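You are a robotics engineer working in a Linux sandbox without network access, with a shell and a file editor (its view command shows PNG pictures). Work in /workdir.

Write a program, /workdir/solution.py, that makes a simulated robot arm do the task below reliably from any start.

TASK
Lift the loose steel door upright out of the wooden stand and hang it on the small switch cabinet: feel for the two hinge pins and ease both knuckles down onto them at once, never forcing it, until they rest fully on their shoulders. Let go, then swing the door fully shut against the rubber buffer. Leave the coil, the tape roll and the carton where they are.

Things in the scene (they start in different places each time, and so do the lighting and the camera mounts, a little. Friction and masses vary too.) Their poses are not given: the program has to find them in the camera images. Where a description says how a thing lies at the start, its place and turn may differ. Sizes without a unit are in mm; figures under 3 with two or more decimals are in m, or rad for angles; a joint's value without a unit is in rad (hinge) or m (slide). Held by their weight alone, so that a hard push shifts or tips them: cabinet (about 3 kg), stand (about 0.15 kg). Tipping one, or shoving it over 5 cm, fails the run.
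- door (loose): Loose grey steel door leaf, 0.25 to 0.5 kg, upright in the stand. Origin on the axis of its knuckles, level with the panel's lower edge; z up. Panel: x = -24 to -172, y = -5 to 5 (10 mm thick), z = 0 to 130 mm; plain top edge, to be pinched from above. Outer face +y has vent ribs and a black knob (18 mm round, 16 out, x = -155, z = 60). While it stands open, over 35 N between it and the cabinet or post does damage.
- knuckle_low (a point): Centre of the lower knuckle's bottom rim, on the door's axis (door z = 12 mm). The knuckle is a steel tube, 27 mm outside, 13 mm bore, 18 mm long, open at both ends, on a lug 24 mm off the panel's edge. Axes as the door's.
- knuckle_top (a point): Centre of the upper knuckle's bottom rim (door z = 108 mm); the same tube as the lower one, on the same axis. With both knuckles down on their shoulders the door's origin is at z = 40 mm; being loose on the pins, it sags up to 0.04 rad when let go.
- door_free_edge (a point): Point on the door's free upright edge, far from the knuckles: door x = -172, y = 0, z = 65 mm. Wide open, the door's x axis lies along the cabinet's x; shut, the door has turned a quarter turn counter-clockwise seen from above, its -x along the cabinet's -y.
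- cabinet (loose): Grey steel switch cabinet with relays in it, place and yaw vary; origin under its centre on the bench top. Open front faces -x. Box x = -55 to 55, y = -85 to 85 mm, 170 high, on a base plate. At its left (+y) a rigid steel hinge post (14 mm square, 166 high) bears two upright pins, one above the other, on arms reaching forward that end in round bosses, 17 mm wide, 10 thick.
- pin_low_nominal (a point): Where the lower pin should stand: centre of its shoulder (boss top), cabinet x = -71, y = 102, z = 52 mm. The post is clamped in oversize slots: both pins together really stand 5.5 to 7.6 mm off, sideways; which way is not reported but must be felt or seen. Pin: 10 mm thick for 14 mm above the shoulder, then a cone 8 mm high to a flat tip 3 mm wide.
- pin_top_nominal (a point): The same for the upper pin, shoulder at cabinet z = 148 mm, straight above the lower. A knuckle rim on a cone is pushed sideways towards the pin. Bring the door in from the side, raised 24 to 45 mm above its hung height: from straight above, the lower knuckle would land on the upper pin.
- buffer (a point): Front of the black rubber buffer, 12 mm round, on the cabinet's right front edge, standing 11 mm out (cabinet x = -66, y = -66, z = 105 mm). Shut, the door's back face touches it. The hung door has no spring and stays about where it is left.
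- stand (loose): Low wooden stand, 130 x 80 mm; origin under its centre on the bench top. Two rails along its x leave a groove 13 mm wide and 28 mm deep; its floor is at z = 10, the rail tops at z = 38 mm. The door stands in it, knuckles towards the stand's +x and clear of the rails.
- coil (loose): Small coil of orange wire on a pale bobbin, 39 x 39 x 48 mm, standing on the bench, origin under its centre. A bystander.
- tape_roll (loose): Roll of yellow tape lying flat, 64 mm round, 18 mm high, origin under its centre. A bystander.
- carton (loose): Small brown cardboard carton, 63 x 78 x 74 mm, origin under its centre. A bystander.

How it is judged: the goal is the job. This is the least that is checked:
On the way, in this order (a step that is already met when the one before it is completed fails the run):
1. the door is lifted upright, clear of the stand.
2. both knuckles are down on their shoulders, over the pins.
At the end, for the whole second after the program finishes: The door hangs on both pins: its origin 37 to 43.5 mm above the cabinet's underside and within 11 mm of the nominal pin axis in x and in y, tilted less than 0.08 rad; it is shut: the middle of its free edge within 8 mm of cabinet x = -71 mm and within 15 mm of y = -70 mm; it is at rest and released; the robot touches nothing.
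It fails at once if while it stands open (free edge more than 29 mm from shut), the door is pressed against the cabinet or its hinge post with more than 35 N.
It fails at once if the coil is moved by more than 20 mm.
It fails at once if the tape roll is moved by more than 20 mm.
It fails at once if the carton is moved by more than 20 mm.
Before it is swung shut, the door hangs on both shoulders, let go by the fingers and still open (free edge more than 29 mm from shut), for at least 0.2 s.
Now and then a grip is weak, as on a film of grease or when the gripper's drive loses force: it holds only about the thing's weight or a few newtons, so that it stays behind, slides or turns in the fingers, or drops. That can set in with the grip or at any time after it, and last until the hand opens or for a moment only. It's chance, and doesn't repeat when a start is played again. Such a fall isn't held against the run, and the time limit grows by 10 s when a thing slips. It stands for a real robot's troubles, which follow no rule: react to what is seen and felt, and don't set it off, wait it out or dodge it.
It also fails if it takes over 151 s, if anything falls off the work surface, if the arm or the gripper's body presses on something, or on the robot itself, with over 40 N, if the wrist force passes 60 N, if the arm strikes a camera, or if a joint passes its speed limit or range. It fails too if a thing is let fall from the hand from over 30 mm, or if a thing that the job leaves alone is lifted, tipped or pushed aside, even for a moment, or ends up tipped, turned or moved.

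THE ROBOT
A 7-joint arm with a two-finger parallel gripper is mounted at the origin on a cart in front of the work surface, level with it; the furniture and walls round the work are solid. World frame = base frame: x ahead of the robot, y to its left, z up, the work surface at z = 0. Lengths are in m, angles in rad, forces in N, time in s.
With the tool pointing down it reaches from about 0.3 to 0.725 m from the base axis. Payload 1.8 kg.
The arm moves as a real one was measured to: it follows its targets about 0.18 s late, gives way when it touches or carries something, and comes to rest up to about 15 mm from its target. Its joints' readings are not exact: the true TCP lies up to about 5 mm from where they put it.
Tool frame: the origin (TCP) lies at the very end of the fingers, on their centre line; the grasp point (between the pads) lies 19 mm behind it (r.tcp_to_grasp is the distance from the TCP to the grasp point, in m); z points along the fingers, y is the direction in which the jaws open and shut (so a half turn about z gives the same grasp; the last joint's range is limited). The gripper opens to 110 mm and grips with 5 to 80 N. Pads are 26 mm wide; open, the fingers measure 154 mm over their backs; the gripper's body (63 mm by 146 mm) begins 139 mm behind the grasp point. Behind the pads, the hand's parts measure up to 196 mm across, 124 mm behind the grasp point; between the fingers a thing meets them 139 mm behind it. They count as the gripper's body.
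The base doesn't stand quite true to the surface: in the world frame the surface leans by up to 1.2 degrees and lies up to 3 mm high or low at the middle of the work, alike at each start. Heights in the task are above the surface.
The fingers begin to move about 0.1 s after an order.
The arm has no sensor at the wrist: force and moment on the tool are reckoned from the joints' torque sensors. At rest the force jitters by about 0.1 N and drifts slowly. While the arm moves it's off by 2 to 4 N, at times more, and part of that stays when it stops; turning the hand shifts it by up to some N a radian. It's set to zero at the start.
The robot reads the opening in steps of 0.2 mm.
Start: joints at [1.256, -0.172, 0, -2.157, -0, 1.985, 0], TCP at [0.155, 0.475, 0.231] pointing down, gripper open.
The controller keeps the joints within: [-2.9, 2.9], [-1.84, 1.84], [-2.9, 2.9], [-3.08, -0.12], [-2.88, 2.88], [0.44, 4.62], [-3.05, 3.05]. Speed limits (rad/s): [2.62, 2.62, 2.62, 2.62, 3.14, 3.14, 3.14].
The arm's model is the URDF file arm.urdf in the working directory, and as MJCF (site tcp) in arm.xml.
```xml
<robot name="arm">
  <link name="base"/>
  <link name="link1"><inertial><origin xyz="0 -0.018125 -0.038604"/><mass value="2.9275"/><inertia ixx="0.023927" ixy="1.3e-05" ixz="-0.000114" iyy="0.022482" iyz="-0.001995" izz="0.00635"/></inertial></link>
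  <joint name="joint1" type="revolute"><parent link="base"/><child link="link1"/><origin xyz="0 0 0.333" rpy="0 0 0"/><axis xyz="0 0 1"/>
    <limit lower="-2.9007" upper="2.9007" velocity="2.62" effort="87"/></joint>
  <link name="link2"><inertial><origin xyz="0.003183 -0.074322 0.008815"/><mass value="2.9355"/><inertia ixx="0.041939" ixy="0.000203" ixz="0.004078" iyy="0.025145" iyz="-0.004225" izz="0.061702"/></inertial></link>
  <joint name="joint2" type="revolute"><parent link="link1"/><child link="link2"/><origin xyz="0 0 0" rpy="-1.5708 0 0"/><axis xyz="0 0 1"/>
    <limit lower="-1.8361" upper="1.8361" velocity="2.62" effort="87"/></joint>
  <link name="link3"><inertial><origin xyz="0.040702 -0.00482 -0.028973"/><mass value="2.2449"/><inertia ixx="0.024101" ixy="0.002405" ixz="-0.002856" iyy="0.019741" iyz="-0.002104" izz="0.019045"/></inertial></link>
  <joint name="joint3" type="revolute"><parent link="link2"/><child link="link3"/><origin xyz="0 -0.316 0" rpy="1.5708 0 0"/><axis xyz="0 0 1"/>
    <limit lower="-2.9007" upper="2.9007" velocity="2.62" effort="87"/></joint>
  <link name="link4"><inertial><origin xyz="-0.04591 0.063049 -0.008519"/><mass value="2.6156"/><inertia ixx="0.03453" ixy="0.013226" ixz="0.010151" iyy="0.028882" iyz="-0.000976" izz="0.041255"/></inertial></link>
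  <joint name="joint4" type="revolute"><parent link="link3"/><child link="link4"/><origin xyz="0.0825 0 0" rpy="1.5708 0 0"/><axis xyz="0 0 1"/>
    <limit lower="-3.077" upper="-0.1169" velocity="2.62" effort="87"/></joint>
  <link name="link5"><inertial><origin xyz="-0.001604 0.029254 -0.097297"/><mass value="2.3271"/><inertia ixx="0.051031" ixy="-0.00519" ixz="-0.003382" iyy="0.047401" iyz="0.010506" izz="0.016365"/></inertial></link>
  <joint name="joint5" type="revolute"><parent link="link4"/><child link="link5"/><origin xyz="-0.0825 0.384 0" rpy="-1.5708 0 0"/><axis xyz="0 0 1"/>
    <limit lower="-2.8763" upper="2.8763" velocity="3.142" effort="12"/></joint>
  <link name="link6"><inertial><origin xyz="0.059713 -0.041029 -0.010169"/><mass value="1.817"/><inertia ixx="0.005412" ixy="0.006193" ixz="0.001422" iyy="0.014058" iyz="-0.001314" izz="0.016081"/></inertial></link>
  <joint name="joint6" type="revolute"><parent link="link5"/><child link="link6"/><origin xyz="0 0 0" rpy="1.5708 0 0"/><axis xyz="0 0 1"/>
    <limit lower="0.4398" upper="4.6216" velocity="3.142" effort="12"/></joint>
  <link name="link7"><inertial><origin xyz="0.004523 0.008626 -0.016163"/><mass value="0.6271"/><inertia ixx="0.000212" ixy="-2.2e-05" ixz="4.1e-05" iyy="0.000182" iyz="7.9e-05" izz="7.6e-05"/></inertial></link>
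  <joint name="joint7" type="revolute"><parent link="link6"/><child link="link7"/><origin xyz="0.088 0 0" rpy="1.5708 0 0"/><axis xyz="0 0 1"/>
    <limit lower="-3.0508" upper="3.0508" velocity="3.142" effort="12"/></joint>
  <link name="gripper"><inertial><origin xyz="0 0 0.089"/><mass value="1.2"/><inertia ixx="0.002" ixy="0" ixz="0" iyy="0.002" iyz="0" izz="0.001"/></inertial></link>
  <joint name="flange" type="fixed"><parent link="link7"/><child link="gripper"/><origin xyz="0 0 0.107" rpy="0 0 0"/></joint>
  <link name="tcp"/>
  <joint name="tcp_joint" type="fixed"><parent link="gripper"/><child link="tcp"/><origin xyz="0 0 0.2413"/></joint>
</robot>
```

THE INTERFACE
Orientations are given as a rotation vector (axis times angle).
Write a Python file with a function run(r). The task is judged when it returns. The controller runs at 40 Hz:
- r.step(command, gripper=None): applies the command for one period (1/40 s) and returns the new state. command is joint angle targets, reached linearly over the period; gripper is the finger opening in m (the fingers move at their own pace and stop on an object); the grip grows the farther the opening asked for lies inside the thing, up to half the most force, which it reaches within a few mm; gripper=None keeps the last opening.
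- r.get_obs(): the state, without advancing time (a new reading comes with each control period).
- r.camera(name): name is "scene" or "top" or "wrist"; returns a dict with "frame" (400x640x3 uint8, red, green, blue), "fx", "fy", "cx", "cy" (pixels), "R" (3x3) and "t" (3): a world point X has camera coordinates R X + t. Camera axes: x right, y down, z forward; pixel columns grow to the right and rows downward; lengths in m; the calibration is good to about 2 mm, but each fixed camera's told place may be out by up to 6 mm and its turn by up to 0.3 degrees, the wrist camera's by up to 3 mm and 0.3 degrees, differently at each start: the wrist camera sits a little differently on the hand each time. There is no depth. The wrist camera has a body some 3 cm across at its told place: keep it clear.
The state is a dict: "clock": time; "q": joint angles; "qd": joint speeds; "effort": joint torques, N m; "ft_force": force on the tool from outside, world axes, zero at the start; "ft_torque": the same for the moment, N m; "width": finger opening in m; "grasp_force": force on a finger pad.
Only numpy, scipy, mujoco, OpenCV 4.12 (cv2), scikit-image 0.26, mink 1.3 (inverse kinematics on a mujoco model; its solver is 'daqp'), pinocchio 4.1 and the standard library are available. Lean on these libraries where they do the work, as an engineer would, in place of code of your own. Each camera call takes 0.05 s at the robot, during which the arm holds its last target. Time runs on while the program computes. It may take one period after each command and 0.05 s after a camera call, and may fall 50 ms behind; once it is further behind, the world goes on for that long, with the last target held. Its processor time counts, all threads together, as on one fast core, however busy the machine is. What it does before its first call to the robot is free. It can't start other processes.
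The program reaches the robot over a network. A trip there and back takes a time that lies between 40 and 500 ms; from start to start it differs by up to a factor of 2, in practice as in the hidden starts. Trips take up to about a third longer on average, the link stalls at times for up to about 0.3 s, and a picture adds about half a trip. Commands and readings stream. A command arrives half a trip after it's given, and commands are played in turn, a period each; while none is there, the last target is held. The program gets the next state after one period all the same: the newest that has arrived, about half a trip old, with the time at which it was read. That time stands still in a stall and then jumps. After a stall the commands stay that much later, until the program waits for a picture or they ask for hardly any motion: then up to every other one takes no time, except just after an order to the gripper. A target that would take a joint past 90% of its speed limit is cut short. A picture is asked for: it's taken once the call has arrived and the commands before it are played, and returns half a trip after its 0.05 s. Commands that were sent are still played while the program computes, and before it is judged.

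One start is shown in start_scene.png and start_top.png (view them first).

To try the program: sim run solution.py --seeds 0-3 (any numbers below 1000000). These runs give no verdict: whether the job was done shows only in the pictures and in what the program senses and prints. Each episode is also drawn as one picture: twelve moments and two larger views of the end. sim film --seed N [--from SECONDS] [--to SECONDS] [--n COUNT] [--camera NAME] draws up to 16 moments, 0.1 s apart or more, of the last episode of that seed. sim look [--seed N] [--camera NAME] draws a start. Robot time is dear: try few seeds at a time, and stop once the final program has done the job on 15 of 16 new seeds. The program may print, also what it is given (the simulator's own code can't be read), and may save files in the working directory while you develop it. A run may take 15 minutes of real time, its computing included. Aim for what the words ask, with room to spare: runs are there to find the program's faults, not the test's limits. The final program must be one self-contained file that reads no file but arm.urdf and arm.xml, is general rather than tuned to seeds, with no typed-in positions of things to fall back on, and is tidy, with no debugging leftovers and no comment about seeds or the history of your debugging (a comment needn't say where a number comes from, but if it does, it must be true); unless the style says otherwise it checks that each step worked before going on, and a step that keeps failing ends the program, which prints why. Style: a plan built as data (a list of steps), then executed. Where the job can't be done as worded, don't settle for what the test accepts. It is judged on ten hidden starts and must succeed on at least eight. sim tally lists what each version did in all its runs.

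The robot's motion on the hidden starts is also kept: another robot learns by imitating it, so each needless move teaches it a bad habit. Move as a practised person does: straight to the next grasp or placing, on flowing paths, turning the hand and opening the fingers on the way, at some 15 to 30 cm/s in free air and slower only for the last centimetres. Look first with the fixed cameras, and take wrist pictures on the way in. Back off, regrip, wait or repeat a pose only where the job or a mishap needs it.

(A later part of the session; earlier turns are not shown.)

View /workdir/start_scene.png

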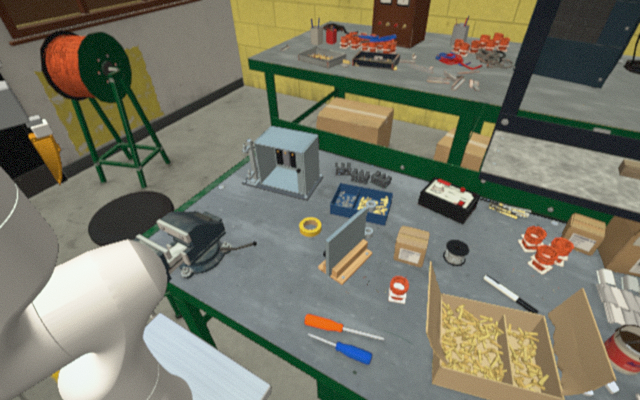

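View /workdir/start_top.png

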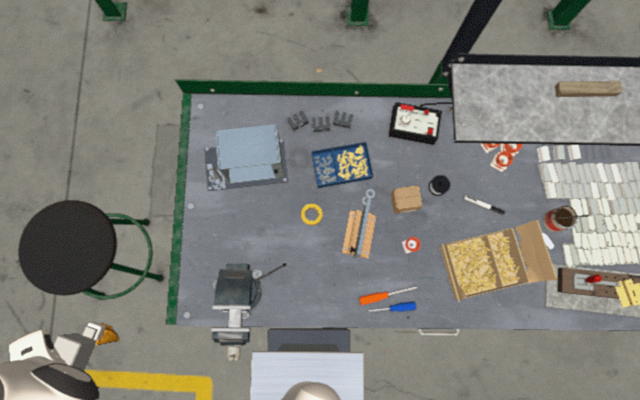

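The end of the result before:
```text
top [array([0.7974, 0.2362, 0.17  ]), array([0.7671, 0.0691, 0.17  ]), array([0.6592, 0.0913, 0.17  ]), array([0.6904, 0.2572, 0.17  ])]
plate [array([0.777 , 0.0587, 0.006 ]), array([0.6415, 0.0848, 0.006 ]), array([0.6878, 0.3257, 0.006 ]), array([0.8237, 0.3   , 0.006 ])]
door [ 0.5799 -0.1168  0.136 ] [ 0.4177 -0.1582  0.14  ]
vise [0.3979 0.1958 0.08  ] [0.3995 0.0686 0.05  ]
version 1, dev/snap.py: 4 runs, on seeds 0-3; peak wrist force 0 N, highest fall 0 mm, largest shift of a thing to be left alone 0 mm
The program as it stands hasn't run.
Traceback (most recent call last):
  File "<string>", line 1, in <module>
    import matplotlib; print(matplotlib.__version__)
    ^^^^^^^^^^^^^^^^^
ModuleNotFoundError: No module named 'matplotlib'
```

```bash
cd /workdir; cat > dev/survey.py <<'E'
import numpy as np, pickle, mujoco, mink
from scipy.spatial.transform import Rotation as Rot
m=mujoco.MjModel.from_xml_path('arm.xml'); cfg=mink.Configuration(m); fkc=mink.Configuration(m)
task=mink.FrameTask('tcp','site',1.,.5); post=mink.PostureTask(m,[0,0,.02,0,0,0,0]); post.set_target(np.zeros(7))
def fk(q): fkc.update(q); return fkc.get_transform_frame_to_world('tcp','site').as_matrix()
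def pose(p,yaw):
    T=np.eye(4);T[:3,:3]=Rot.from_euler('z',yaw).as_matrix()@np.diag([1,-1,-1]);T[:3,3]=p;return T
def ik(T):
    task.set_target(mink.SE3.from_matrix(T))
    for i in range(2): cfg.integrate_inplace(mink.solve_ik(cfg,[task,post],1.,'daqp',damping=1e-6),1.)
    return cfg.q.copy()
def run(r):
    o=r.get_obs();cfg.update(o['q']);T=fk(o['q']);cur=np.r_[T[:3,3],1.256];log=[];pics=[]
    def step(x,g=None):
        q=ik(pose(x[:3],x[3]));o=r.step(q,g);log.append(dict(o,cmd=q,x=x.copy(),T=fk(o['q'])))
    def go(x,dur,g=None,hold=.8):
        nonlocal cur
        x=np.array(x);n=int(dur*40)
        for i in range(1,n+1):
            s=i/n;step(cur+(x-cur)*s**3*(10-15*s+6*s*s),g)
        cur=x
        for i in range(int(hold*40)):step(x)
    def pic(*names):
        for n in names or ['wrist']:
            c=r.camera(n);pics.append(dict(c,name=n,obs=r.get_obs(),i=len(log)))
    pic('top','scene')
    go([.58,.29,.24,-.185],2.5,hold=0);pic();pic()
    go([.62,.20,.21,-.185],1);pic()
    go([.50,.30,.16,-.185],1.2);pic()
    go([.58,.39,.20,-.6],1.2);pic('wrist','top','scene')
    g=np.array([.58,-.117])-.09*np.array([np.cos(.25),np.sin(.25)])
    go([g[0],g[1]+.12,.2,.25],2.2);pic()
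    go([*g,.19,.25],1,.06);pic('wrist','top','scene')
    go([*g,.10,.25],1);pic()
    go(cur,.5,0.);pic()
    go([*g,.2,.25],1.2);pic('wrist','top','scene')
    go([.54,.30,.17,-.185],2.5);pic('wrist','top','scene')
    for d in ([.003,0,0,0],[0,.003,0,0],[-.003,0,0,0],[0,-.003,0,0],[0,0,-.03,0],[0,0,.03,0]): go(cur+d,1,hold=.5)
    pic()
    pickle.dump((log,pics),open('dev/survey.pkl','wb'))
E
sim run dev/survey.py --seeds 0; cat > dev/a.py <<'E'
import sys;sys.path.insert(0,'dev')
from survey import *
import cv2
np.set_printoptions(precision=4,suppress=True,linewidth=200)
log,pics=pickle.load(open('dev/survey.pkl','rb'))
W=[p for p in pics if p['name']=='wrist']
for p in W:
    C=np.eye(4);C[:3,:3]=p['R'];C[:3,3]=p['t'];X=np.linalg.inv(C@fk(p['obs']['q']));l=log[p['i']-1]
    print(p['i'],p['obs']['clock'],X[:3,3],Rot.from_matrix(X[:3,:3]).as_rotvec(),'err',(fk(p['obs']['q'])[:3,3]-l['x'][:3])*1e3,(p['obs']['q']-l['cmd'])*1e3)
for i in range(0,len(log),8):
    l=log[i];print(i,'%.3f'%l['clock'],l['x'],((l['T'][:3,3]-l['x'][:3])*1e3).round(1),((l['q']-l['cmd'])*1e3).round(1),l['ft_force'].round(1),l['ft_torque'].round(2),round(l['width'],4),round(l['grasp_force'],1))
F=[p['frame'] for p in W]
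cv2.imwrite('dev/W.png',np.vstack([np.hstack(F[i:i+3]) for i in range(0,12,3)])[...,::-1])
E
python3 dev/a.py
```

View /workdir/dev/W.png

```text
seed 0: ran (42.57 s, 0.06 s of it while the program computed)
  peaks (forces smoothed over 0.04 s; joint_speed as a share of its limit): {'wrist_N': 4.65, 'joint_speed': 0.4}
seed 0 drawn, picture: /workdir/pics/film_5_0.png
1 run
100 3.8167 [ 0.0637 -0.0097 -0.2215] [-0.1597 -0.1593  1.5556] err [-0.8504 -3.3217 -1.571 ] [ 10.8229 -19.8075 -14.7926 -34.7068   0.0167  25.6501 -19.9423]
100 4.3 [ 0.0661 -0.0104 -0.2221] [-0.1601 -0.1604  1.5649] err [-0.7939 -3.1084 -0.6542] [ 10.8253 -19.2916 -14.5402 -31.5809   0.0061  22.8144 -17.2514]
172 6.5917 [ 0.0661 -0.0103 -0.2221] [-0.1602 -0.1604  1.5651] err [-0.0147 -0.2958  2.4292] [  9.2003   6.0174  -9.5544  16.3821   0.0209 -16.8898  26.017 ]
252 9.075 [ 0.0661 -0.0104 -0.2221] [-0.1602 -0.1605  1.5651] err [ 5.1716  2.8331 -0.5626] [ -6.4035  28.7298   5.8089  39.8048   0.0062 -22.9071 -15.3118]
332 11.5667 [ 0.0661 -0.0103 -0.2222] [-0.1601 -0.1605  1.5651] err [-1.2723 -3.524  -0.1228] [ -8.8977 -21.596    5.8205 -35.6137   0.0069  21.712  -17.4203]
452 16.0167 [ 0.0661 -0.0104 -0.2221] [-0.1602 -0.1605  1.5651] err [5.8668 1.6935 0.3425] [ 14.5421  30.7101 -11.216   37.52     0.012  -20.9036  29.5504]
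524 18.3083 [ 0.0661 -0.0104 -0.2221] [-0.1602 -0.1605  1.5651] err [-4.5507  3.0443  0.2945] [ 11.0745 -11.8669  -8.0597 -11.6449   0.0147  -4.2261  29.0509]
596 21.5667 [ 0.0661 -0.0103 -0.2221] [-0.1602 -0.1605  1.5651] err [2.1317 0.9793 0.7382] [ 11.0869  10.7683  -8.0492  17.9454   0.0038 -15.8551  29.0712]
648 23.3583 [ 0.0661 -0.0104 -0.2221] [-0.1602 -0.1605  1.5651] err [2.3849 0.7742 0.7682] [ 10.9047  10.7953  -7.8317  17.84    -0.7365 -14.8154  28.2538]
728 25.85 [ 0.0661 -0.0103 -0.2221] [-0.1602 -0.1605  1.5651] err [ 0.563   1.4504 -8.8804] [ 10.901    8.111   -7.7739 -14.4939  -0.7292  22.796   28.2655]
860 30.6 [ 0.0661 -0.0104 -0.2221] [-0.1602 -0.1604  1.5651] err [-3.3074 -3.1084 -7.0217] [-14.0453  -9.5301  12.1075 -32.5169  -0.7295  25.4571 -16.3939]
1220 41.0667 [ 0.0661 -0.0104 -0.2221] [-0.1602 -0.1604  1.5651] err [  0.4813  -0.3127 -10.4349] [-10.0544  10.3169   9.1978 -13.0621  -0.735   22.8874 -13.2333]
0 0.850 [0.155  0.4759 0.232  1.256 ] [ 0.  0. -0.] [ 0.1 -1.7 -0.1 -2.2  0.   2.2  0.1] [ 0.1 -0.2 -0. ] [-0.02 -0.01  0.01] 0.1105 0.0
8 1.050 [0.1577 0.4747 0.232  1.2469] [-2.7  1.2 -0. ] [ 5.9 -0.8 -0.1 -1.4 -0.   2.3 -3.2] [ 0.1 -0.2 -0.1] [-0.03 -0.03 -0.01] 0.1105 0.0
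16 1.250 [0.1709 0.4689 0.2323 1.202 ] [-15.9   7.   -0.3] [ 34.7   2.7  -0.1   1.7   0.    2.7 -19.3] [ 0.1 -0.2 -0. ] [-0.03 -0.02  0.01] 0.1105 0.0
24 1.450 [0.199  0.4566 0.2328 1.1068] [-43.2  19.   -0.8] [ 94.4   6.   -0.1   3.8   0.    3.9 -53. ] [-0.3  0.3 -0.2] [ 0.05  0.03 -0.01] 0.1105 0.0
32 1.650 [0.2421 0.4378 0.2336 0.9606] [-76.9  34.6  -1.6] [ 169.3   -0.    -0.7   -4.7    0.     6.4 -101.4] [-0.   1.4 -1.2] [ 0.19 -0.07 -0.05] 0.1105 0.0
40 1.850 [0.2973 0.4136 0.2347 0.7735] [-107.7   49.6   -2.7] [ 237.9  -27.    -3.3  -36.5    0.    11.3 -147.6] [-1.   0.7 -0.8] [0.07 0.12 0.  ] 0.1105 0.0
48 2.050 [0.3595 0.3864 0.2358 0.5625] [-130.8   58.7   -3.9] [ 281.4  -81.8   -7.1 -100.7   -0.    20.7 -191.3] [-0.3  1.2 -1.3] [ 0.15 -0.01 -0.03] 0.1105 0.0
56 2.250 [0.4226 0.3589 0.237  0.3488] [-143.5   59.1   -3.8] [ 288.4 -158.6  -10.9 -191.3    0.    37.3 -229.5] [-1.2  0.2 -0.4] [0.03 0.2  0.01] 0.1105 0.0
64 2.450 [0.48   0.3337 0.2381 0.1539] [-141.9   55.6   -1.9] [ 261.2 -221.1  -13.5 -270.6   -0.    62.3 -252.7] [ 0.5  0.  -0.3] [-0.02 -0.09 -0.04] 0.1105 0.0
72 2.650 [ 0.5266  0.3134  0.239  -0.0038] [-125.6   48.1   -1.7] [ 211.4 -244.7  -14.8 -314.8   -0.    90.8 -250.4] [ 1.8 -1.3 -1.1] [-0.27 -0.28 -0.09] 0.1105 0.0
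80 2.850 [ 0.5585  0.2994  0.2396 -0.1122] [-98.8  35.2  -2.2] [ 152.2 -226.8  -15.1 -307.5    0.   102.3 -217.9] [ 1.8 -3.  -0.8] [-0.51 -0.26 -0.09] 0.1105 0.0
88 3.050 [ 0.5752  0.2921  0.2399 -0.1688] [-65.9  19.9  -2.3] [  94.9 -175.2  -15.1 -248.3    0.    92.5 -161.2] [ 4.4 -2.4 -1.6] [-0.43 -0.69 -0.23] 0.1105 0.0
96 3.250 [ 0.5799  0.29    0.24   -0.1846] [-33.8   6.   -2.3] [  48.2 -107.8  -15.1 -159.7    0.    68.4  -97.3] [ 2.8 -3.6  0.4] [-0.54 -0.44 -0.17] 0.1105 0.0
104 4.425 [ 0.5806  0.2886  0.2395 -0.185 ] [-1.4 -1.7 -0.2] [ 13.3 -19.2 -14.5 -30.1   0.   21.5 -14.8] [ 1.2 -3.4 -1.6] [-0.6  -0.17 -0.14] 0.1105 0.0
112 4.625 [ 0.5879  0.2722  0.2341 -0.185 ] [-8.7 14.7  5.3] [ 40.9 -18.7 -14.5 -15.6   0.    7.4  12.8] [ 1.2 -3.4 -1.5] [-0.62 -0.17 -0.13] 0.1105 0.0
120 4.825 [ 0.6019  0.2408  0.2236 -0.185 ] [-22.6  45.9  15.7] [ 93.6 -23.1 -14.5   4.7   0.  -17.4  65.9] [ 1.1 -3.  -1.5] [-0.55 -0.18 -0.13] 0.1105 0.0
128 5.025 [ 0.6147  0.2118  0.2139 -0.185 ] [-31.8  66.8  23.4] [128.6 -30.4 -14.5  14.7   0.  -37.6 114.6] [ 0.7 -2.  -0.7] [-0.36 -0.13 -0.12] 0.1105 0.0
136 5.225 [ 0.6198  0.2003  0.2101 -0.185 ] [-25.6  51.5  20.4] [102.8 -25.3 -14.5  16.4   0.  -43.8 111.9] [ 1.8 -3.   0.9] [-0.43 -0.34 -0.17] 0.1105 0.0
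144 5.425 [ 0.62   0.2    0.21  -0.185] [-9.3 18.  10.6] [ 45.5  -8.3 -14.5  16.4   0.  -30.   62.6] [ 2.5 -4.6 -0.3] [-0.71 -0.43 -0.19] 0.1105 0.0
152 5.625 [ 0.62   0.2    0.21  -0.185] [-0.1 -1.7  3.4] [ 12.3   4.3 -14.5  16.4   0.  -19.   30.7] [ 2.4 -4.1 -1.4] [-0.64 -0.41 -0.16] 0.1105 0.0
160 5.825 [ 0.62   0.2    0.21  -0.185] [ 0.5 -2.3  2.4] [  9.2   6.  -12.7  16.4   0.  -17.2  26. ] [ 2.2 -3.7 -1.3] [-0.62 -0.39 -0.17] 0.1105 0.0
168 6.025 [ 0.62   0.2    0.21  -0.185] [-0.  -0.4  2.4] [  9.2   6.   -9.6  16.4   0.  -17.   26. ] [ 2.8 -4.1 -1.2] [-0.7  -0.47 -0.21] 0.1105 0.0
176 6.717 [ 0.6188  0.201   0.2095 -0.185 ] [ 1.1 -1.3  2.9] [  7.2   8.5  -9.6  21.2   0.  -19.2  24.1] [ 2.9 -4.  -1.3] [-0.68 -0.52 -0.22] 0.1105 0.0
184 6.917 [ 0.6048  0.2127  0.2037 -0.185 ] [ 15.2 -13.    8.8] [-16.9  37.1  -9.6  77.3   0.  -46.8  -0.1] [ 2.8 -3.9 -1.2] [-0.67 -0.5  -0.21] 0.1105 0.0
192 7.117 [ 0.5739  0.2384  0.1908 -0.185 ] [ 46.  -38.5  21.6] [ -72.5   91.5   -9.2  187.2    0.  -102.3  -55.6] [ 2.9 -4.  -1.1] [-0.68 -0.48 -0.21] 0.1105 0.0
200 7.317 [ 0.5372  0.269   0.1755 -0.185 ] [ 79.6 -62.7  32.8] [-137.5  141.3   -3.9  285.1    0.  -150.5 -126.1] [ 4.4 -6.  -0.5] [-0.96 -0.73 -0.25] 0.1105 0.0
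208 7.517 [ 0.5099  0.2917  0.1641 -0.185 ] [ 88.  -62.8  30.8] [-153.6  147.2   -0.4  287.3    0.  -149.8 -161.5] [ 5.2 -4.3 -0.2] [-0.64 -0.86 -0.24] 0.1105 0.0
216 7.717 [ 0.5003  0.2998  0.1601 -0.185 ] [ 62.2 -35.3  19.5] [-104.8  109.8    4.3  205.2    0.  -108.1 -117.6] [ 4.  -3.6 -1.4] [-0.62 -0.68 -0.22] 0.1105 0.0
224 7.917 [ 0.5    0.3    0.16  -0.185] [27.  -6.6  6.7] [-39.6  66.5   6.9 111.4   0.  -59.6 -53.4] [ 3.4 -2.5 -1.1] [-0.44 -0.64 -0.24] 0.1105 0.0
232 8.117 [ 0.5    0.3    0.16  -0.185] [ 8.1  4.2 -0.1] [ -8.3  40.5   7.   57.6   0.  -32.  -20.2] [ 3.2 -2.7 -0.5] [-0.45 -0.64 -0.24] 0.1105 0.0
240 8.317 [ 0.5    0.3    0.16  -0.185] [ 5.2  3.2 -0.8] [ -6.4  30.8   6.2  42.2   0.  -24.5 -15.8] [ 3.1 -3.4  0.3] [-0.51 -0.58 -0.21] 0.1105 0.0
248 8.517 [ 0.5    0.3    0.16  -0.185] [ 5.2  2.9 -0.4] [ -6.4  28.8   5.8  40.2   0.  -23.4 -15.5] [ 3.  -3.5  0.3] [-0.51 -0.56 -0.19] 0.1105 0.0
256 9.200 [ 0.5008  0.3009  0.1604 -0.189 ] [ 4.4  2.  -0.9] [ -7.   25.9   5.8  35.    0.  -20.9 -19.9] [ 3.  -3.5  0.3] [-0.52 -0.56 -0.19] 0.1105 0.0
264 9.400 [ 0.5101  0.3114  0.1651 -0.2376] [-4.9 -8.6 -5.6] [-14.   -9.    5.8 -24.6   0.    3.7 -75.5] [ 3.  -3.5  0.2] [-0.54 -0.57 -0.19] 0.1105 0.0
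272 9.600 [ 0.5307  0.3346  0.1754 -0.3444] [-25.5 -31.7 -15.9] [ -28.5  -89.6    5.8 -163.6    0.    62.3 -194.1] [ 2.8 -3.7  0.3] [-0.56 -0.54 -0.2 ] 0.1105 0.0
280 9.800 [ 0.5552  0.3621  0.1876 -0.4712] [-48.8 -58.1 -26.8] [ -43.3 -194.6    5.8 -345.     0.   142.1 -302.6] [ 2.2 -5.5 -0.8] [-0.87 -0.44 -0.22] 0.1105 0.0
288 10.000 [ 0.5734  0.3826  0.1967 -0.5656] [-54.2 -63.8 -23.6] [ -43.7 -258.6    5.8 -440.7    0.   194.  -313.4] [ 0.6 -6.6 -1.4] [-1.1 -0.1 -0.2] 0.1105 0.0
296 10.200 [ 0.5798  0.3898  0.1999 -0.5991] [-40.1 -45.4 -12.2] [ -29.9 -215.4    5.8 -357.     0.   159.4 -217.6] [ 1.4 -5.7 -1.6] [-1.   -0.22 -0.25] 0.1105 0.0
304 10.400 [ 0.58  0.39  0.2  -0.6 ] [-19.6 -21.3  -3.6] [ -15.9 -119.3    5.8 -194.6    0.    90.9 -100.9] [ 2.3 -4.3 -0.4] [-0.76 -0.38 -0.25] 0.1105 0.0
312 10.600 [ 0.58  0.39  0.2  -0.6 ] [-6.6 -7.5 -1.6] [ -9.5 -50.2   5.8 -84.1   0.   45.  -38. ] [ 2.1 -5.  -0.1] [-0.83 -0.34 -0.25] 0.1105 0.0
320 10.800 [ 0.58  0.39  0.2  -0.6 ] [-2.1 -4.  -1.8] [ -8.9 -25.3   5.8 -45.8   0.   28.7 -21.6] [ 1.7 -5.4  0.2] [-0.86 -0.33 -0.25] 0.1105 0.0
328 11.000 [ 0.58  0.39  0.2  -0.6 ] [-1.3 -3.6 -0.8] [ -8.9 -21.7   5.8 -37.4   0.   23.4 -18.3] [ 1.8 -5.1 -0.4] [-0.85 -0.32 -0.26] 0.1105 0.0
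336 12.658 [ 0.5799  0.3893  0.2    -0.5986] [-1.1 -2.8 -0.1] [ -8.2 -19.6   5.8 -32.6   0.   20.6 -15.3] [ 1.6 -5.4 -0.8] [-0.9  -0.28 -0.24] 0.1105 0.0
344 12.858 [ 0.5778  0.3796  0.2    -0.5783] [ 1.   6.9 -0.1] [ 1.8  7.6  5.8  9.6  0.   5.7 15. ] [ 1.6 -5.4 -0.9] [-0.9  -0.28 -0.25] 0.1105 0.0
352 13.058 [ 0.572   0.3524  0.2    -0.5219] [ 6.8 34.1 -0.1] [ 30.9  77.9   5.8 116.5   0.  -30.9 100.5] [ 1.7 -5.4 -0.9] [-0.9  -0.3  -0.25] 0.1105 0.0
360 13.258 [ 0.5622  0.3064  0.2    -0.4263] [17.2 79.1 -0.1] [ 83.9 183.6   4.3 271.    0.  -79.7 249.2] [ 1.  -5.2 -1.2] [-0.91 -0.18 -0.23] 0.1105 0.0
368 13.458 [ 0.5492  0.2454  0.2    -0.2997] [ 31.  126.1  -1.5] [ 147.9  289.9    1.4  414.3    0.  -125.3  413.9] [ 0.4 -2.3 -0.8] [-0.44 -0.1  -0.15] 0.1105 0.0
376 13.658 [ 0.5345  0.1766  0.2    -0.1569] [ 44.  155.9  -1.1] [ 204.5  336.9   -2.   462.5    0.  -133.8  537.6] [ 2.3 -3.7 -1.3] [-0.67 -0.38 -0.22] 0.1105 0.0
384 13.858 [ 0.5201  0.109   0.2    -0.0165] [ 51.9 164.7   1.7] [ 245.3  321.5   -5.5  424.8    0.  -114.5  606.6] [ 2.6 -2.3  0.9] [-0.34 -0.53 -0.19] 0.1105 0.0
392 14.058 [0.5078 0.0512 0.2    0.1036] [ 50.9 151.8   3.5] [256.9 262.9  -8.7 335.1   0.  -87.2 603.3] [ 1.9 -1.7 -0.7] [-0.3  -0.36 -0.12] 0.1105 0.0
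400 14.258 [0.499  0.0097 0.2    0.1898] [ 42.6 121.1   3.6] [228.8 186.8 -11.2 231.6   0.  -62.6 520.7] [ 2.3 -2.2 -0.5] [-0.34 -0.44 -0.13] 0.1105 0.0
408 14.458 [ 0.4942 -0.0127  0.2     0.2364] [30.2 80.   2.9] [165.8 117.3 -12.6 144.    0.  -44.8 375.9] [ 2.5 -3.6 -1.2] [-0.59 -0.46 -0.15] 0.1105 0.0
416 14.658 [ 0.4928 -0.0191  0.2     0.2497] [17.9 39.2  2.1] [ 90.3  68.1 -12.6  84.6   0.  -33.4 212.8] [ 3.1 -2.2 -1.8] [-0.4  -0.57 -0.18] 0.1105 0.0
424 14.858 [ 0.4928 -0.0193  0.2     0.25  ] [ 9.6 11.5  1.4] [ 35.8  41.7 -12.6  52.8   0.  -26.7  93. ] [ 2.5 -2.7 -0.3] [-0.42 -0.46 -0.14] 0.1105 0.0
432 15.058 [ 0.4928 -0.0193  0.2     0.25  ] [6.3 1.5 0.8] [ 15.6  32.2 -12.6  40.5   0.  -23.   41.7] [ 2.2 -2.1 -0.4] [-0.33 -0.4  -0.12] 0.1105 0.0
440 15.258 [ 0.4928 -0.0193  0.2     0.25  ] [5.8 1.3 0.4] [ 14.5  30.7 -12.   37.8  -0.  -21.4  31.6] [ 2.1 -2.1  0.1] [-0.31 -0.37 -0.12] 0.1105 0.0
448 15.458 [ 0.4928 -0.0193  0.2     0.25  ] [5.8 1.7 0.3] [ 14.5  30.7 -11.2  37.5   0.  -21.   30.1] [ 2.  -2.3 -0.1] [-0.37 -0.35 -0.09] 0.1105 0.0
456 16.142 [ 0.4928 -0.0212  0.1998  0.25  ] [5.9 3.6 0.5] [ 18.5  30.4 -11.2  37.5   0.  -21.3  33.5] [ 2.1 -2.4 -0.2] [-0.38 -0.38 -0.12] 0.1105 0.0
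464 16.342 [ 0.4928 -0.043   0.198   0.25  ] [ 5.9 25.4  2.3] [ 62.5  24.5 -11.2  36.1   0.  -25.7  77.5] [ 2.1 -2.4 -0.2] [-0.38 -0.38 -0.12] 0.1105 0.0
472 16.542 [ 0.4928 -0.0849  0.1945  0.25  ] [ 5.9 67.   5.8] [145.3   5.3 -11.2  24.3   0.  -33.1 159.8] [ 2.3 -1.7 -0.2] [-0.28 -0.42 -0.11] 0.0728 0.0
480 16.742 [ 0.4928 -0.1235  0.1913  0.25  ] [ 5.6 93.3  8.5] [195.7 -21.4 -11.2   1.8   0.  -35.8 209.8] [ 1.9  0.7 -0.9] [ 0.04 -0.32 -0.09] 0.0601 0.0
488 16.942 [ 0.4928 -0.1388  0.19    0.25  ] [ 3.5 71.7  9.4] [150.9 -34.  -11.2 -11.3   0.  -30.4 168.5] [ 2.8 -2.1 -1.5] [-0.41 -0.48 -0.16] 0.06 0.0
496 17.142 [ 0.4928 -0.1393  0.19    0.25  ] [-1.  28.5  6.9] [ 64.4 -27.3 -11.1 -11.7   0.  -18.3  86. ] [ 2.2 -1.9  0.1] [-0.26 -0.35 -0.13] 0.06 0.0
504 17.342 [ 0.4928 -0.1393  0.19    0.25  ] [-4.7  4.2  1.8] [ 16.2 -15.4 -11.2 -11.7   0.   -7.   37.2] [ 2.3 -3.5 -1.2] [-0.56 -0.37 -0.14] 0.06 0.0
512 17.542 [ 0.4928 -0.1393  0.19    0.25  ] [-4.9  2.   0.3] [ 11.1 -11.9 -10.3 -11.6   0.   -4.5  29. ] [ 2.  -3.7 -1.2] [-0.66 -0.31 -0.13] 0.06 0.0
520 17.742 [ 0.4928 -0.1393  0.19    0.25  ] [-4.6  3.   0.3] [ 11.1 -11.9  -8.1 -11.7   0.   -4.2  29.1] [ 1.4 -3.6 -1.8] [-0.67 -0.22 -0.09] 0.06 0.0
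528 19.400 [ 0.4928 -0.1393  0.1886  0.25  ] [-4.6  3.1  1.7] [ 11.1 -13.2  -8.   -9.3   0.   -7.9  29.1] [ 1.5 -3.7 -1.8] [-0.68 -0.22 -0.08] 0.06 0.0
536 19.600 [ 0.4928 -0.1393  0.1722  0.25  ] [-4.6  3.1 18.1] [ 11.1 -29.6  -8.   16.    0.  -49.6  29.1] [ 1.6 -3.6 -1.8] [-0.66 -0.23 -0.11] 0.06 0.0
544 19.800 [ 0.4928 -0.1393  0.1408  0.25  ] [-4.4  3.  49.5] [  11.1  -66.7   -8.1   58.9   -0.  -129.3   29.1] [ 1.5 -3.5 -1.6] [-0.66 -0.23 -0.09] 0.06 0.0
552 20.000 [ 0.4928 -0.1393  0.1118  0.25  ] [-1.3  2.1 73.3] [  11.1  -96.    -8.    90.7    0.  -187.5   29.1] [ 1.6 -2.2  1. ] [-0.37 -0.22 -0.09] 0.06 0.0
560 20.200 [ 0.4928 -0.1393  0.1003  0.25  ] [ 1.9  1.2 59.8] [  11.1  -77.7   -8.1   76.     0.  -154.5   29.1] [ 2.6 -1.8  0.7] [-0.25 -0.4  -0.12] 0.06 0.0
568 20.400 [ 0.4928 -0.1393  0.1     0.25  ] [ 1.7  1.2 24.8] [ 11.1 -28.2  -8.   38.6   0.  -73.6  29.1] [ 2.8 -2.9  0.2] [-0.44 -0.46 -0.15] 0.06 0.0
576 20.600 [ 0.4928 -0.1393  0.1     0.25  ] [1.1 1.3 3.2] [ 11.1   6.   -8.   19.7   0.  -24.8  29. ] [ 3.5 -1.8 -0.8] [-0.25 -0.6  -0.19] 0.06 0.0
584 20.800 [ 0.4928 -0.1393  0.1     0.25  ] [1.8 1.1 0.7] [ 11.1  10.8  -8.1  17.9   0.  -16.8  29.1] [ 3.2 -1.7 -0.3] [-0.28 -0.53 -0.16] 0.06 0.0
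592 21.000 [ 0.4928 -0.1393  0.1     0.25  ] [2.1 1.  0.7] [ 11.1  10.8  -8.1  17.9   0.  -15.9  29. ] [ 3.  -1.8 -0.3] [-0.27 -0.52 -0.14] 0.06 0.0
600 21.692 [ 0.4928 -0.1393  0.1     0.25  ] [2.1 1.  0.7] [ 11.1  10.8  -8.   17.9   0.  -15.9  29.1] [ 3.  -1.7 -0.2] [-0.28 -0.5  -0.15] 0.06 0.0
608 21.892 [ 0.4928 -0.1393  0.1     0.25  ] [2.1 1.  0.7] [ 11.1  10.8  -8.   17.9   0.  -15.9  29.1] [ 3.  -1.7 -0.3] [-0.27 -0.51 -0.16] 0.06 0.0
616 22.092 [ 0.4928 -0.1393  0.1     0.25  ] [2.1 1.  0.7] [ 11.1  10.8  -8.1  18.    0.  -15.9  29.1] [ 3.  -1.7 -0.2] [-0.25 -0.5  -0.16] 0.0211 0.0
624 22.292 [ 0.4928 -0.1393  0.1     0.25  ] [2.4 0.8 0.8] [ 10.9  10.8  -7.8  17.8  -0.7 -14.8  28.3] [ 3.2 -1.8 -0.8] [-0.33 -0.54 -0.17] 0.0081 39.9
632 22.492 [ 0.4928 -0.1393  0.1     0.25  ] [2.4 0.8 0.8] [ 10.9  10.8  -7.8  17.8  -0.7 -14.8  28.3] [ 3.3 -1.8 -0.8] [-0.32 -0.54 -0.19] 0.0081 39.9
640 22.692 [ 0.4928 -0.1393  0.1     0.25  ] [2.4 0.8 0.8] [ 10.9  10.8  -7.8  17.8  -0.7 -14.8  28.3] [ 3.3 -1.8 -0.8] [-0.33 -0.55 -0.18] 0.0081 39.9
648 23.383 [ 0.4928 -0.1393  0.1     0.25  ] [2.4 0.8 0.8] [ 10.9  10.8  -7.8  17.8  -0.7 -14.8  28.3] [ 3.3 -1.8 -0.8] [-0.33 -0.55 -0.19] 0.0081 39.9
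656 23.583 [ 0.4928 -0.1393  0.1049  0.25  ] [ 2.4  0.8 -4.1] [10.9 18.6 -7.8 13.2 -0.7 -2.4 28.3] [ 3.3 -1.8 -0.8] [-0.33 -0.56 -0.17] 0.0081 39.9
664 23.783 [ 0.4928 -0.1393  0.1242  0.25  ] [  2.4   0.8 -23.4] [10.9 47.6 -7.8 -7.  -0.7 46.8 28.2] [ 3.3 -1.8 -0.6] [-0.32 -0.57 -0.12] 0.0089 24.3
672 23.983 [ 0.4928 -0.1393  0.1539  0.25  ] [  2.4   0.8 -53.1] [ 10.9  86.8  -7.8 -43.7  -0.7 122.8  28.3] [ 3.3 -1.9 -2.6] [-0.36 -0.58 -0.15] 0.0089 24.2
680 24.183 [ 0.4928 -0.1393  0.182   0.25  ] [  2.5   0.8 -76.3] [ 10.9 107.7  -7.8 -83.6  -0.7 186.6  28.3] [ 3.8 -2.4 -5.5] [-0.45 -0.68 -0.2 ] 0.008 40.0
688 24.383 [ 0.4928 -0.1393  0.1975  0.25  ] [  1.5   1.1 -69.5] [ 10.9  87.1  -7.8 -87.4  -0.7 169.2  28.3] [ 2.7 -3.2 -4.3] [-0.6  -0.49 -0.15] 0.008 40.0
696 24.583 [ 0.4928 -0.1393  0.2     0.25  ] [  2.1   1.  -38.6] [ 10.9  44.2  -7.8 -53.   -0.7  96.4  28.3] [ 2.6 -1.  -3.5] [-0.18 -0.42 -0.12] 0.008 40.0
704 24.783 [ 0.4928 -0.1393  0.2     0.25  ] [  1.7   1.1 -14.7] [ 10.9  14.4  -7.8 -23.6  -0.7  41.   28.3] [ 1.  -0.7 -3.6] [-0.16 -0.14 -0.05] 0.008 40.0
712 24.983 [ 0.4928 -0.1393  0.2     0.25  ] [ 1.2  1.3 -8.7] [ 10.9   8.1  -7.8 -14.5  -0.7  24.7  28.3] [ 1.5 -1.9 -4.7] [-0.37 -0.23 -0.1 ] 0.008 40.0
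720 25.183 [ 0.4928 -0.1393  0.2     0.25  ] [ 0.6  1.4 -8.9] [ 10.9   8.1  -7.8 -14.5  -0.7  22.9  28.3] [ 1.7 -1.9 -5.1] [-0.39 -0.26 -0.09] 0.008 40.0
728 26.842 [ 0.4928 -0.1393  0.2     0.25  ] [ 0.6  1.4 -8.9] [ 10.9   8.1  -7.8 -14.5  -0.7  22.8  28.3] [ 1.8 -2.  -4.9] [-0.41 -0.25 -0.1 ] 0.008 40.0
736 27.042 [ 0.4931 -0.1365  0.1998  0.2472] [ 0.3 -1.3 -8.7] [  5.5   9.3  -7.8 -12.6  -0.7  22.2  20.1] [ 1.7 -2.1 -4.8] [-0.39 -0.27 -0.08] 0.008 40.0
744 27.242 [ 0.4946 -0.1228  0.1989  0.2337] [ -1.2 -15.   -7.8] [-21.1  14.6  -7.8  -4.2  -0.7  19.  -20. ] [ 1.7 -2.  -4.9] [-0.39 -0.27 -0.09] 0.008 40.0
752 27.442 [ 0.4977 -0.0938  0.1969  0.205 ] [ -4.2 -43.5  -5.8] [ -78.2   22.2   -6.7    9.5   -0.7   12.8 -105.9] [ 1.9 -2.4 -4.4] [-0.43 -0.28 -0.12] 0.008 40.0
760 27.642 [ 0.5025 -0.0492  0.1939  0.1608] [ -7.7 -82.3  -2.8] [-159.4   24.2   -2.4   19.7   -0.7    3.8 -237. ] [ 1.1 -3.1 -4.6] [-0.57 -0.17 -0.06] 0.008 40.0
768 27.842 [0.5086 0.0078 0.19   0.1043] [  -8.9 -117.8    1. ] [-231.3    9.3   -0.3   13.6   -0.7   -5.7 -353.8] [ 1.4 -3.  -3.7] [-0.5  -0.21 -0.09] 0.008 40.0
776 28.042 [0.5155 0.0721 0.1856 0.0407] [  -9.1 -141.     4.8] [-277.6  -29.8    4.   -20.6   -0.7  -12.1 -427.8] [ 2.8 -3.7 -3. ] [-0.6  -0.49 -0.16] 0.008 40.0
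784 28.242 [ 0.5225  0.1373  0.1811 -0.0239] [ -13.  -150.4    7.6] [-290.2  -90.9    8.2  -84.6   -0.7  -12.6 -453.5] [ 2.8 -3.4 -4.9] [-0.63 -0.52 -0.11] 0.008 40.0
792 28.442 [ 0.5289  0.1967  0.1771 -0.0827] [ -20.6 -146.7    6.9] [-268.5 -153.8   11.1 -165.1   -0.7    1.3 -429.8] [ 2.5 -3.  -5. ] [-0.55 -0.46 -0.16] 0.008 40.0
800 28.642 [ 0.5341  0.2448  0.1738 -0.1303] [ -24.7 -130.7    3.9] [-221.4 -186.7   12.6 -221.3   -0.7   25.7 -366.2] [ 3.8 -2.8 -4. ] [-0.44 -0.68 -0.22] 0.008 40.0
808 28.842 [ 0.5376  0.2778  0.1715 -0.163 ] [ -22.7 -103.4    2. ] [-162.8 -176.3   12.8 -222.7   -0.8   40.3 -278.7] [ 1.4 -2.2 -5. ] [-0.42 -0.26 -0.11] 0.008 40.0
816 29.042 [ 0.5395  0.2951  0.1703 -0.1801] [-17.3 -68.4  -1.1] [-103.8 -133.5   12.8 -182.2   -0.7   48.7 -183.8] [ 2.4 -3.8 -5.2] [-0.71 -0.41 -0.18] 0.008 40.0
824 29.242 [ 0.54    0.2999  0.17   -0.1849] [-11.  -34.1  -5. ] [ -54.2  -77.5   12.8 -121.    -0.7   49.7  -98.7] [ 2.9 -3.8 -4.5] [-0.65 -0.52 -0.23] 0.008 40.0
832 29.442 [ 0.54   0.3    0.17  -0.185] [ -7.  -11.6  -7.5] [-24.1 -33.7  12.8 -67.9  -0.7  39.6 -43.2] [ 2.7 -3.7 -4.6] [-0.66 -0.47 -0.21] 0.008 40.0
840 29.642 [ 0.54   0.3    0.17  -0.185] [-4.5 -3.5 -8. ] [-14.3 -13.5  12.8 -40.9  -0.7  31.1 -21.1] [ 2.  -3.8 -5.2] [-0.72 -0.34 -0.17] 0.008 40.0
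848 29.842 [ 0.54   0.3    0.17  -0.185] [-3.4 -3.  -7.4] [-14.   -9.5  12.3 -33.7  -0.7  27.  -17.3] [ 2.2 -3.7 -4.9] [-0.66 -0.37 -0.17] 0.008 40.0
856 30.042 [ 0.54   0.3    0.17  -0.185] [-3.3 -3.1 -7. ] [-14.   -9.5  12.1 -32.6  -0.7  25.6 -16.6] [ 2.  -3.5 -4.9] [-0.63 -0.36 -0.17] 0.008 40.0
864 31.700 [ 0.54   0.3    0.17  -0.185] [-3.3 -3.1 -7. ] [-14.   -9.7  12.1 -32.7  -0.7  25.5 -16.4] [ 2.3 -3.4 -4.7] [-0.61 -0.4  -0.17] 0.008 40.0
872 31.900 [ 0.5406  0.3     0.17   -0.185 ] [-3.9 -3.1 -7. ] [-13.6 -11.1  12.1 -34.7  -0.7  26.1 -15.9] [ 2.2 -3.4 -4.8] [-0.6  -0.39 -0.17] 0.008 40.0
880 32.100 [ 0.5416  0.3     0.17   -0.185 ] [-5.  -3.1 -7. ] [-12.8 -13.9  12.1 -38.6  -0.7  27.2 -15.1] [ 2.3 -3.4 -4.7] [-0.6  -0.41 -0.17] 0.008 40.0
888 32.300 [ 0.5426  0.3     0.17   -0.185 ] [-5.8 -3.1 -6.9] [-12.  -16.3  12.  -41.7  -0.7  28.  -14.4] [ 2.3 -3.3 -4.6] [-0.61 -0.41 -0.18] 0.008 40.0
896 32.500 [ 0.543  0.3    0.17  -0.185] [-5.5 -3.1 -6.8] [-11.7 -15.8  11.5 -40.7  -0.7  27.7 -14.1] [ 1.9 -3.1 -4.9] [-0.6  -0.33 -0.15] 0.008 40.0
904 32.700 [ 0.543  0.3    0.17  -0.185] [-4.5 -3.  -6.8] [-11.7 -13.2  10.9 -37.2  -0.7  26.8 -14.1] [ 2.  -3.7 -4.4] [-0.66 -0.36 -0.16] 0.008 40.0
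912 32.900 [ 0.543  0.3    0.17  -0.185] [-3.9 -2.9 -6.9] [-11.7 -11.1  10.6 -34.5  -0.7  26.2 -14. ] [ 1.2 -3.7 -3.8] [-0.64 -0.25 -0.14] 0.008 40.0
920 33.100 [ 0.543  0.3    0.17  -0.185] [-3.7 -2.8 -7. ] [-11.7 -10.4  10.5 -33.6  -0.7  25.8 -14. ] [ 1.2 -3.6 -3.6] [-0.61 -0.24 -0.13] 0.008 40.0
928 33.300 [ 0.543   0.3002  0.17   -0.185 ] [-3.7 -3.  -6.9] [-12.  -10.7  10.5 -33.9  -0.7  25.8 -14.4] [ 1.3 -3.7 -3.7] [-0.61 -0.24 -0.14] 0.008 40.0
936 33.500 [ 0.543   0.3011  0.17   -0.185 ] [-3.7 -3.9 -6.9] [-13.2 -11.9  10.5 -35.7  -0.7  26.3 -15.6] [ 1.3 -3.6 -3.6] [-0.6  -0.27 -0.13] 0.008 40.0
944 33.700 [ 0.543   0.3022  0.17   -0.185 ] [-3.7 -5.  -6.9] [-14.8 -13.5  10.5 -37.8  -0.7  26.9 -17.1] [ 1.4 -3.6 -3.7] [-0.6  -0.27 -0.13] 0.008 40.0
952 33.900 [ 0.543   0.3029  0.17   -0.185 ] [-3.5 -5.6 -6.9] [-15.7 -13.9  10.5 -38.3  -0.7  27.  -18.1] [ 1.3 -3.8 -3.4] [-0.62 -0.25 -0.14] 0.008 40.0
960 34.100 [ 0.543  0.303  0.17  -0.185] [-3.1 -5.4 -6.8] [-15.8 -12.8  10.5 -36.7  -0.7  26.5 -18.3] [ 1.3 -3.9 -3.5] [-0.63 -0.24 -0.13] 0.008 40.0
968 34.300 [ 0.543  0.303  0.17  -0.185] [-2.9 -4.7 -6.9] [-14.9 -11.3  10.5 -34.8  -0.7  26.1 -17.9] [ 1.5 -3.9 -3.5] [-0.65 -0.28 -0.15] 0.008 40.0
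976 34.500 [ 0.543  0.303  0.17  -0.185] [-3.  -4.2 -6.9] [-14.3 -10.6  10.5 -33.8  -0.7  25.8 -17.5] [ 1.9 -4.3 -3.4] [-0.71 -0.34 -0.17] 0.008 40.0
984 34.700 [ 0.543  0.303  0.17  -0.185] [-2.9 -4.2 -6.9] [-14.3 -10.3  10.5 -33.4  -0.7  25.6 -17.5] [ 1.9 -4.2 -3.3] [-0.69 -0.35 -0.18] 0.008 40.0
992 34.900 [ 0.5424  0.303   0.17   -0.185 ] [-2.3 -4.2 -6.9] [-14.7  -8.9  10.5 -31.4  -0.7  25.  -17.9] [ 1.9 -4.4 -3.3] [-0.69 -0.36 -0.17] 0.008 40.0
1000 35.100 [ 0.5414  0.303   0.17   -0.185 ] [-1.3 -4.2 -6.9] [-15.5  -6.1  10.5 -27.5  -0.7  23.8 -18.7] [ 2.  -4.3 -3.3] [-0.7  -0.37 -0.17] 0.008 40.0
1008 35.300 [ 0.5404  0.303   0.17   -0.185 ] [-0.4 -4.2 -6.9] [-16.2  -3.6  10.5 -23.9  -0.7  22.7 -19.3] [ 1.8 -4.3 -3.4] [-0.71 -0.34 -0.17] 0.008 40.0
1016 35.500 [ 0.54   0.303  0.17  -0.185] [-0.3 -3.8 -6.9] [-15.8  -2.6  10.5 -22.5  -0.7  22.1 -19. ] [ 2.  -4.6 -3.4] [-0.75 -0.39 -0.18] 0.008 40.0
1024 35.700 [ 0.54   0.303  0.17  -0.185] [-0.6 -3.4 -6.9] [-14.9  -2.5  10.5 -22.4  -0.7  21.8 -18.1] [ 2.1 -4.7 -3.4] [-0.76 -0.39 -0.2 ] 0.008 40.0
1032 35.900 [ 0.54   0.303  0.17  -0.185] [-0.8 -3.1 -7. ] [-14.3  -2.5  10.5 -22.4  -0.8  21.7 -17.6] [ 1.8 -4.8 -3.2] [-0.77 -0.33 -0.18] 0.008 40.0
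1040 36.100 [ 0.54   0.303  0.17  -0.185] [-0.8 -3.1 -7. ] [-14.3  -2.5  10.5 -22.4  -0.7  21.7 -17.5] [ 1.8 -4.9 -3.1] [-0.8  -0.36 -0.19] 0.008 40.0
1048 36.300 [ 0.54    0.3028  0.17   -0.185 ] [-0.8 -2.9 -6.9] [-14.   -2.2  10.5 -21.9  -0.7  21.6 -17.1] [ 1.9 -4.8 -3.2] [-0.78 -0.37 -0.19] 0.008 40.0
1056 36.500 [ 0.54    0.3019  0.17   -0.185 ] [-0.8 -2.  -7. ] [-12.8  -0.9  10.5 -20.2  -0.7  21.1 -15.9] [ 1.9 -4.8 -3.2] [-0.78 -0.36 -0.18] 0.008 40.0
1064 36.700 [ 0.54    0.3008  0.17   -0.185 ] [-0.8 -0.9 -7. ] [-11.2   0.7  10.5 -17.9  -0.7  20.4 -14.4] [ 1.8 -4.8 -3.2] [-0.78 -0.35 -0.19] 0.008 40.0
1072 36.900 [ 0.54    0.3001  0.17   -0.185 ] [-0.9 -0.2 -7. ] [-10.2   1.7  10.5 -16.5  -0.7  19.9 -13.4] [ 1.9 -4.8 -3.1] [-0.76 -0.37 -0.17] 0.008 40.0
1080 37.100 [ 0.54   0.3    0.17  -0.185] [-0.9 -0.2 -7. ] [-10.    1.9  10.4 -16.2  -0.7  19.8 -13.2] [ 2.  -4.8 -3.1] [-0.75 -0.36 -0.19] 0.008 40.0
1088 37.300 [ 0.54   0.3    0.17  -0.185] [-0.7 -0.6 -7. ] [-10.    1.9   9.7 -16.2  -0.7  19.6 -13.2] [ 1.9 -5.  -2.9] [-0.8  -0.37 -0.19] 0.008 40.0
1096 37.500 [ 0.54   0.3    0.17  -0.185] [-0.5 -0.8 -7. ] [-10.    1.9   9.3 -16.2  -0.7  19.6 -13.2] [ 2.2 -5.2 -2.9] [-0.81 -0.4  -0.22] 0.008 40.0
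1104 37.700 [ 0.54    0.3     0.1695 -0.185 ] [-0.5 -0.8 -6.5] [-10.1   1.5   9.3 -15.5  -0.7  18.5 -13.2] [ 2.1 -5.2 -2.9] [-0.83 -0.41 -0.2 ] 0.008 40.0
1112 37.900 [ 0.54    0.3     0.1641 -0.185 ] [-0.5 -0.8 -1.1] [-10.   -3.2   9.3  -7.6  -0.7   5.9 -13.2] [ 2.1 -5.2 -2.8] [-0.83 -0.41 -0.21] 0.008 40.0
1120 38.100 [ 0.54    0.3     0.1536 -0.185 ] [-0.5 -0.8  9.4] [-10.1 -12.7   9.3   6.9  -0.7 -18.  -13.2] [ 2.1 -5.2 -2.7] [-0.83 -0.41 -0.2 ] 0.008 40.0
1128 38.300 [ 0.54    0.3     0.1439 -0.185 ] [-0.8 -1.  18. ] [-10.1 -20.3   9.3  19.4  -0.7 -40.  -13.2] [ 2.9 -5.  -2.6] [-0.79 -0.57 -0.22] 0.008 40.0
1136 38.500 [ 0.54    0.3     0.1401 -0.185 ] [-2.3 -1.8 15.1] [-10.  -13.2   9.3  24.2  -0.7 -47.9 -13.2] [ 2.9 -4.  -2.8] [-0.63 -0.56 -0.21] 0.008 40.0
1144 38.700 [ 0.54   0.3    0.14  -0.185] [-1.5 -1.4  4.7] [-10.1   3.7   9.2  21.3  -0.7 -32.8 -13.2] [ 3.  -3.2 -3.6] [-0.48 -0.61 -0.19] 0.008 40.0
1152 38.900 [ 0.54   0.3    0.14  -0.185] [-1.  -1.1 -3. ] [-10.1  14.5   9.2  16.7  -0.7 -18.9 -13.2] [ 3.4 -3.8 -4. ] [-0.59 -0.67 -0.22] 0.008 40.0
1160 39.100 [ 0.54   0.3    0.14  -0.185] [-0.8 -1.  -3.9] [-10.1  15.9   9.2  16.   -0.7 -16.5 -13.2] [ 3.1 -2.8 -3.6] [-0.4  -0.63 -0.19] 0.008 40.0
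1168 39.300 [ 0.54    0.3     0.1424 -0.185 ] [-0.7 -0.9 -6.2] [-10.   18.3   9.2  13.   -0.7 -10.8 -13.2] [ 3.  -2.8 -3.7] [-0.44 -0.61 -0.18] 0.008 40.0
1176 39.500 [ 0.54    0.3     0.1508 -0.185 ] [ -0.7  -0.9 -14.7] [-10.1  26.6   9.2   2.2  -0.7   8.4 -13.2] [ 3.  -2.8 -3.7] [-0.42 -0.61 -0.17] 0.008 40.0
1184 39.700 [ 0.54    0.3     0.1617 -0.185 ] [ -0.7  -0.9 -25.6] [-10.   36.7   9.2 -12.7  -0.8  33.4 -13.2] [ 3.  -2.8 -3.7] [-0.4  -0.6  -0.18] 0.008 40.0
1192 39.900 [ 0.54    0.3     0.1688 -0.185 ] [ -0.4  -0.7 -31.5] [-10.1  40.9   9.2 -22.8  -0.7  49.6 -13.2] [ 2.9 -2.5 -4.5] [-0.4  -0.58 -0.18] 0.008 40.0
1200 40.100 [ 0.54   0.3    0.17  -0.185] [  1.1   0.1 -25. ] [-10.   29.8   9.2 -23.4  -0.7  49.1 -13.2] [ 2.3 -3.3 -6.3] [-0.63 -0.42 -0.16] 0.008 40.0
1208 40.300 [ 0.54   0.3    0.17  -0.185] [  1.    0.  -14.6] [-10.1  15.8   9.2 -16.3  -0.7  31.8 -13.2] [ 2.3 -3.3 -4.5] [-0.6  -0.42 -0.17] 0.008 40.0
1216 40.500 [ 0.54   0.3    0.17  -0.185] [  0.8  -0.1 -10.4] [-10.   10.3   9.2 -13.1  -0.7  23.9 -13.2] [ 2.3 -2.8 -4.2] [-0.49 -0.41 -0.16] 0.008 40.0
```

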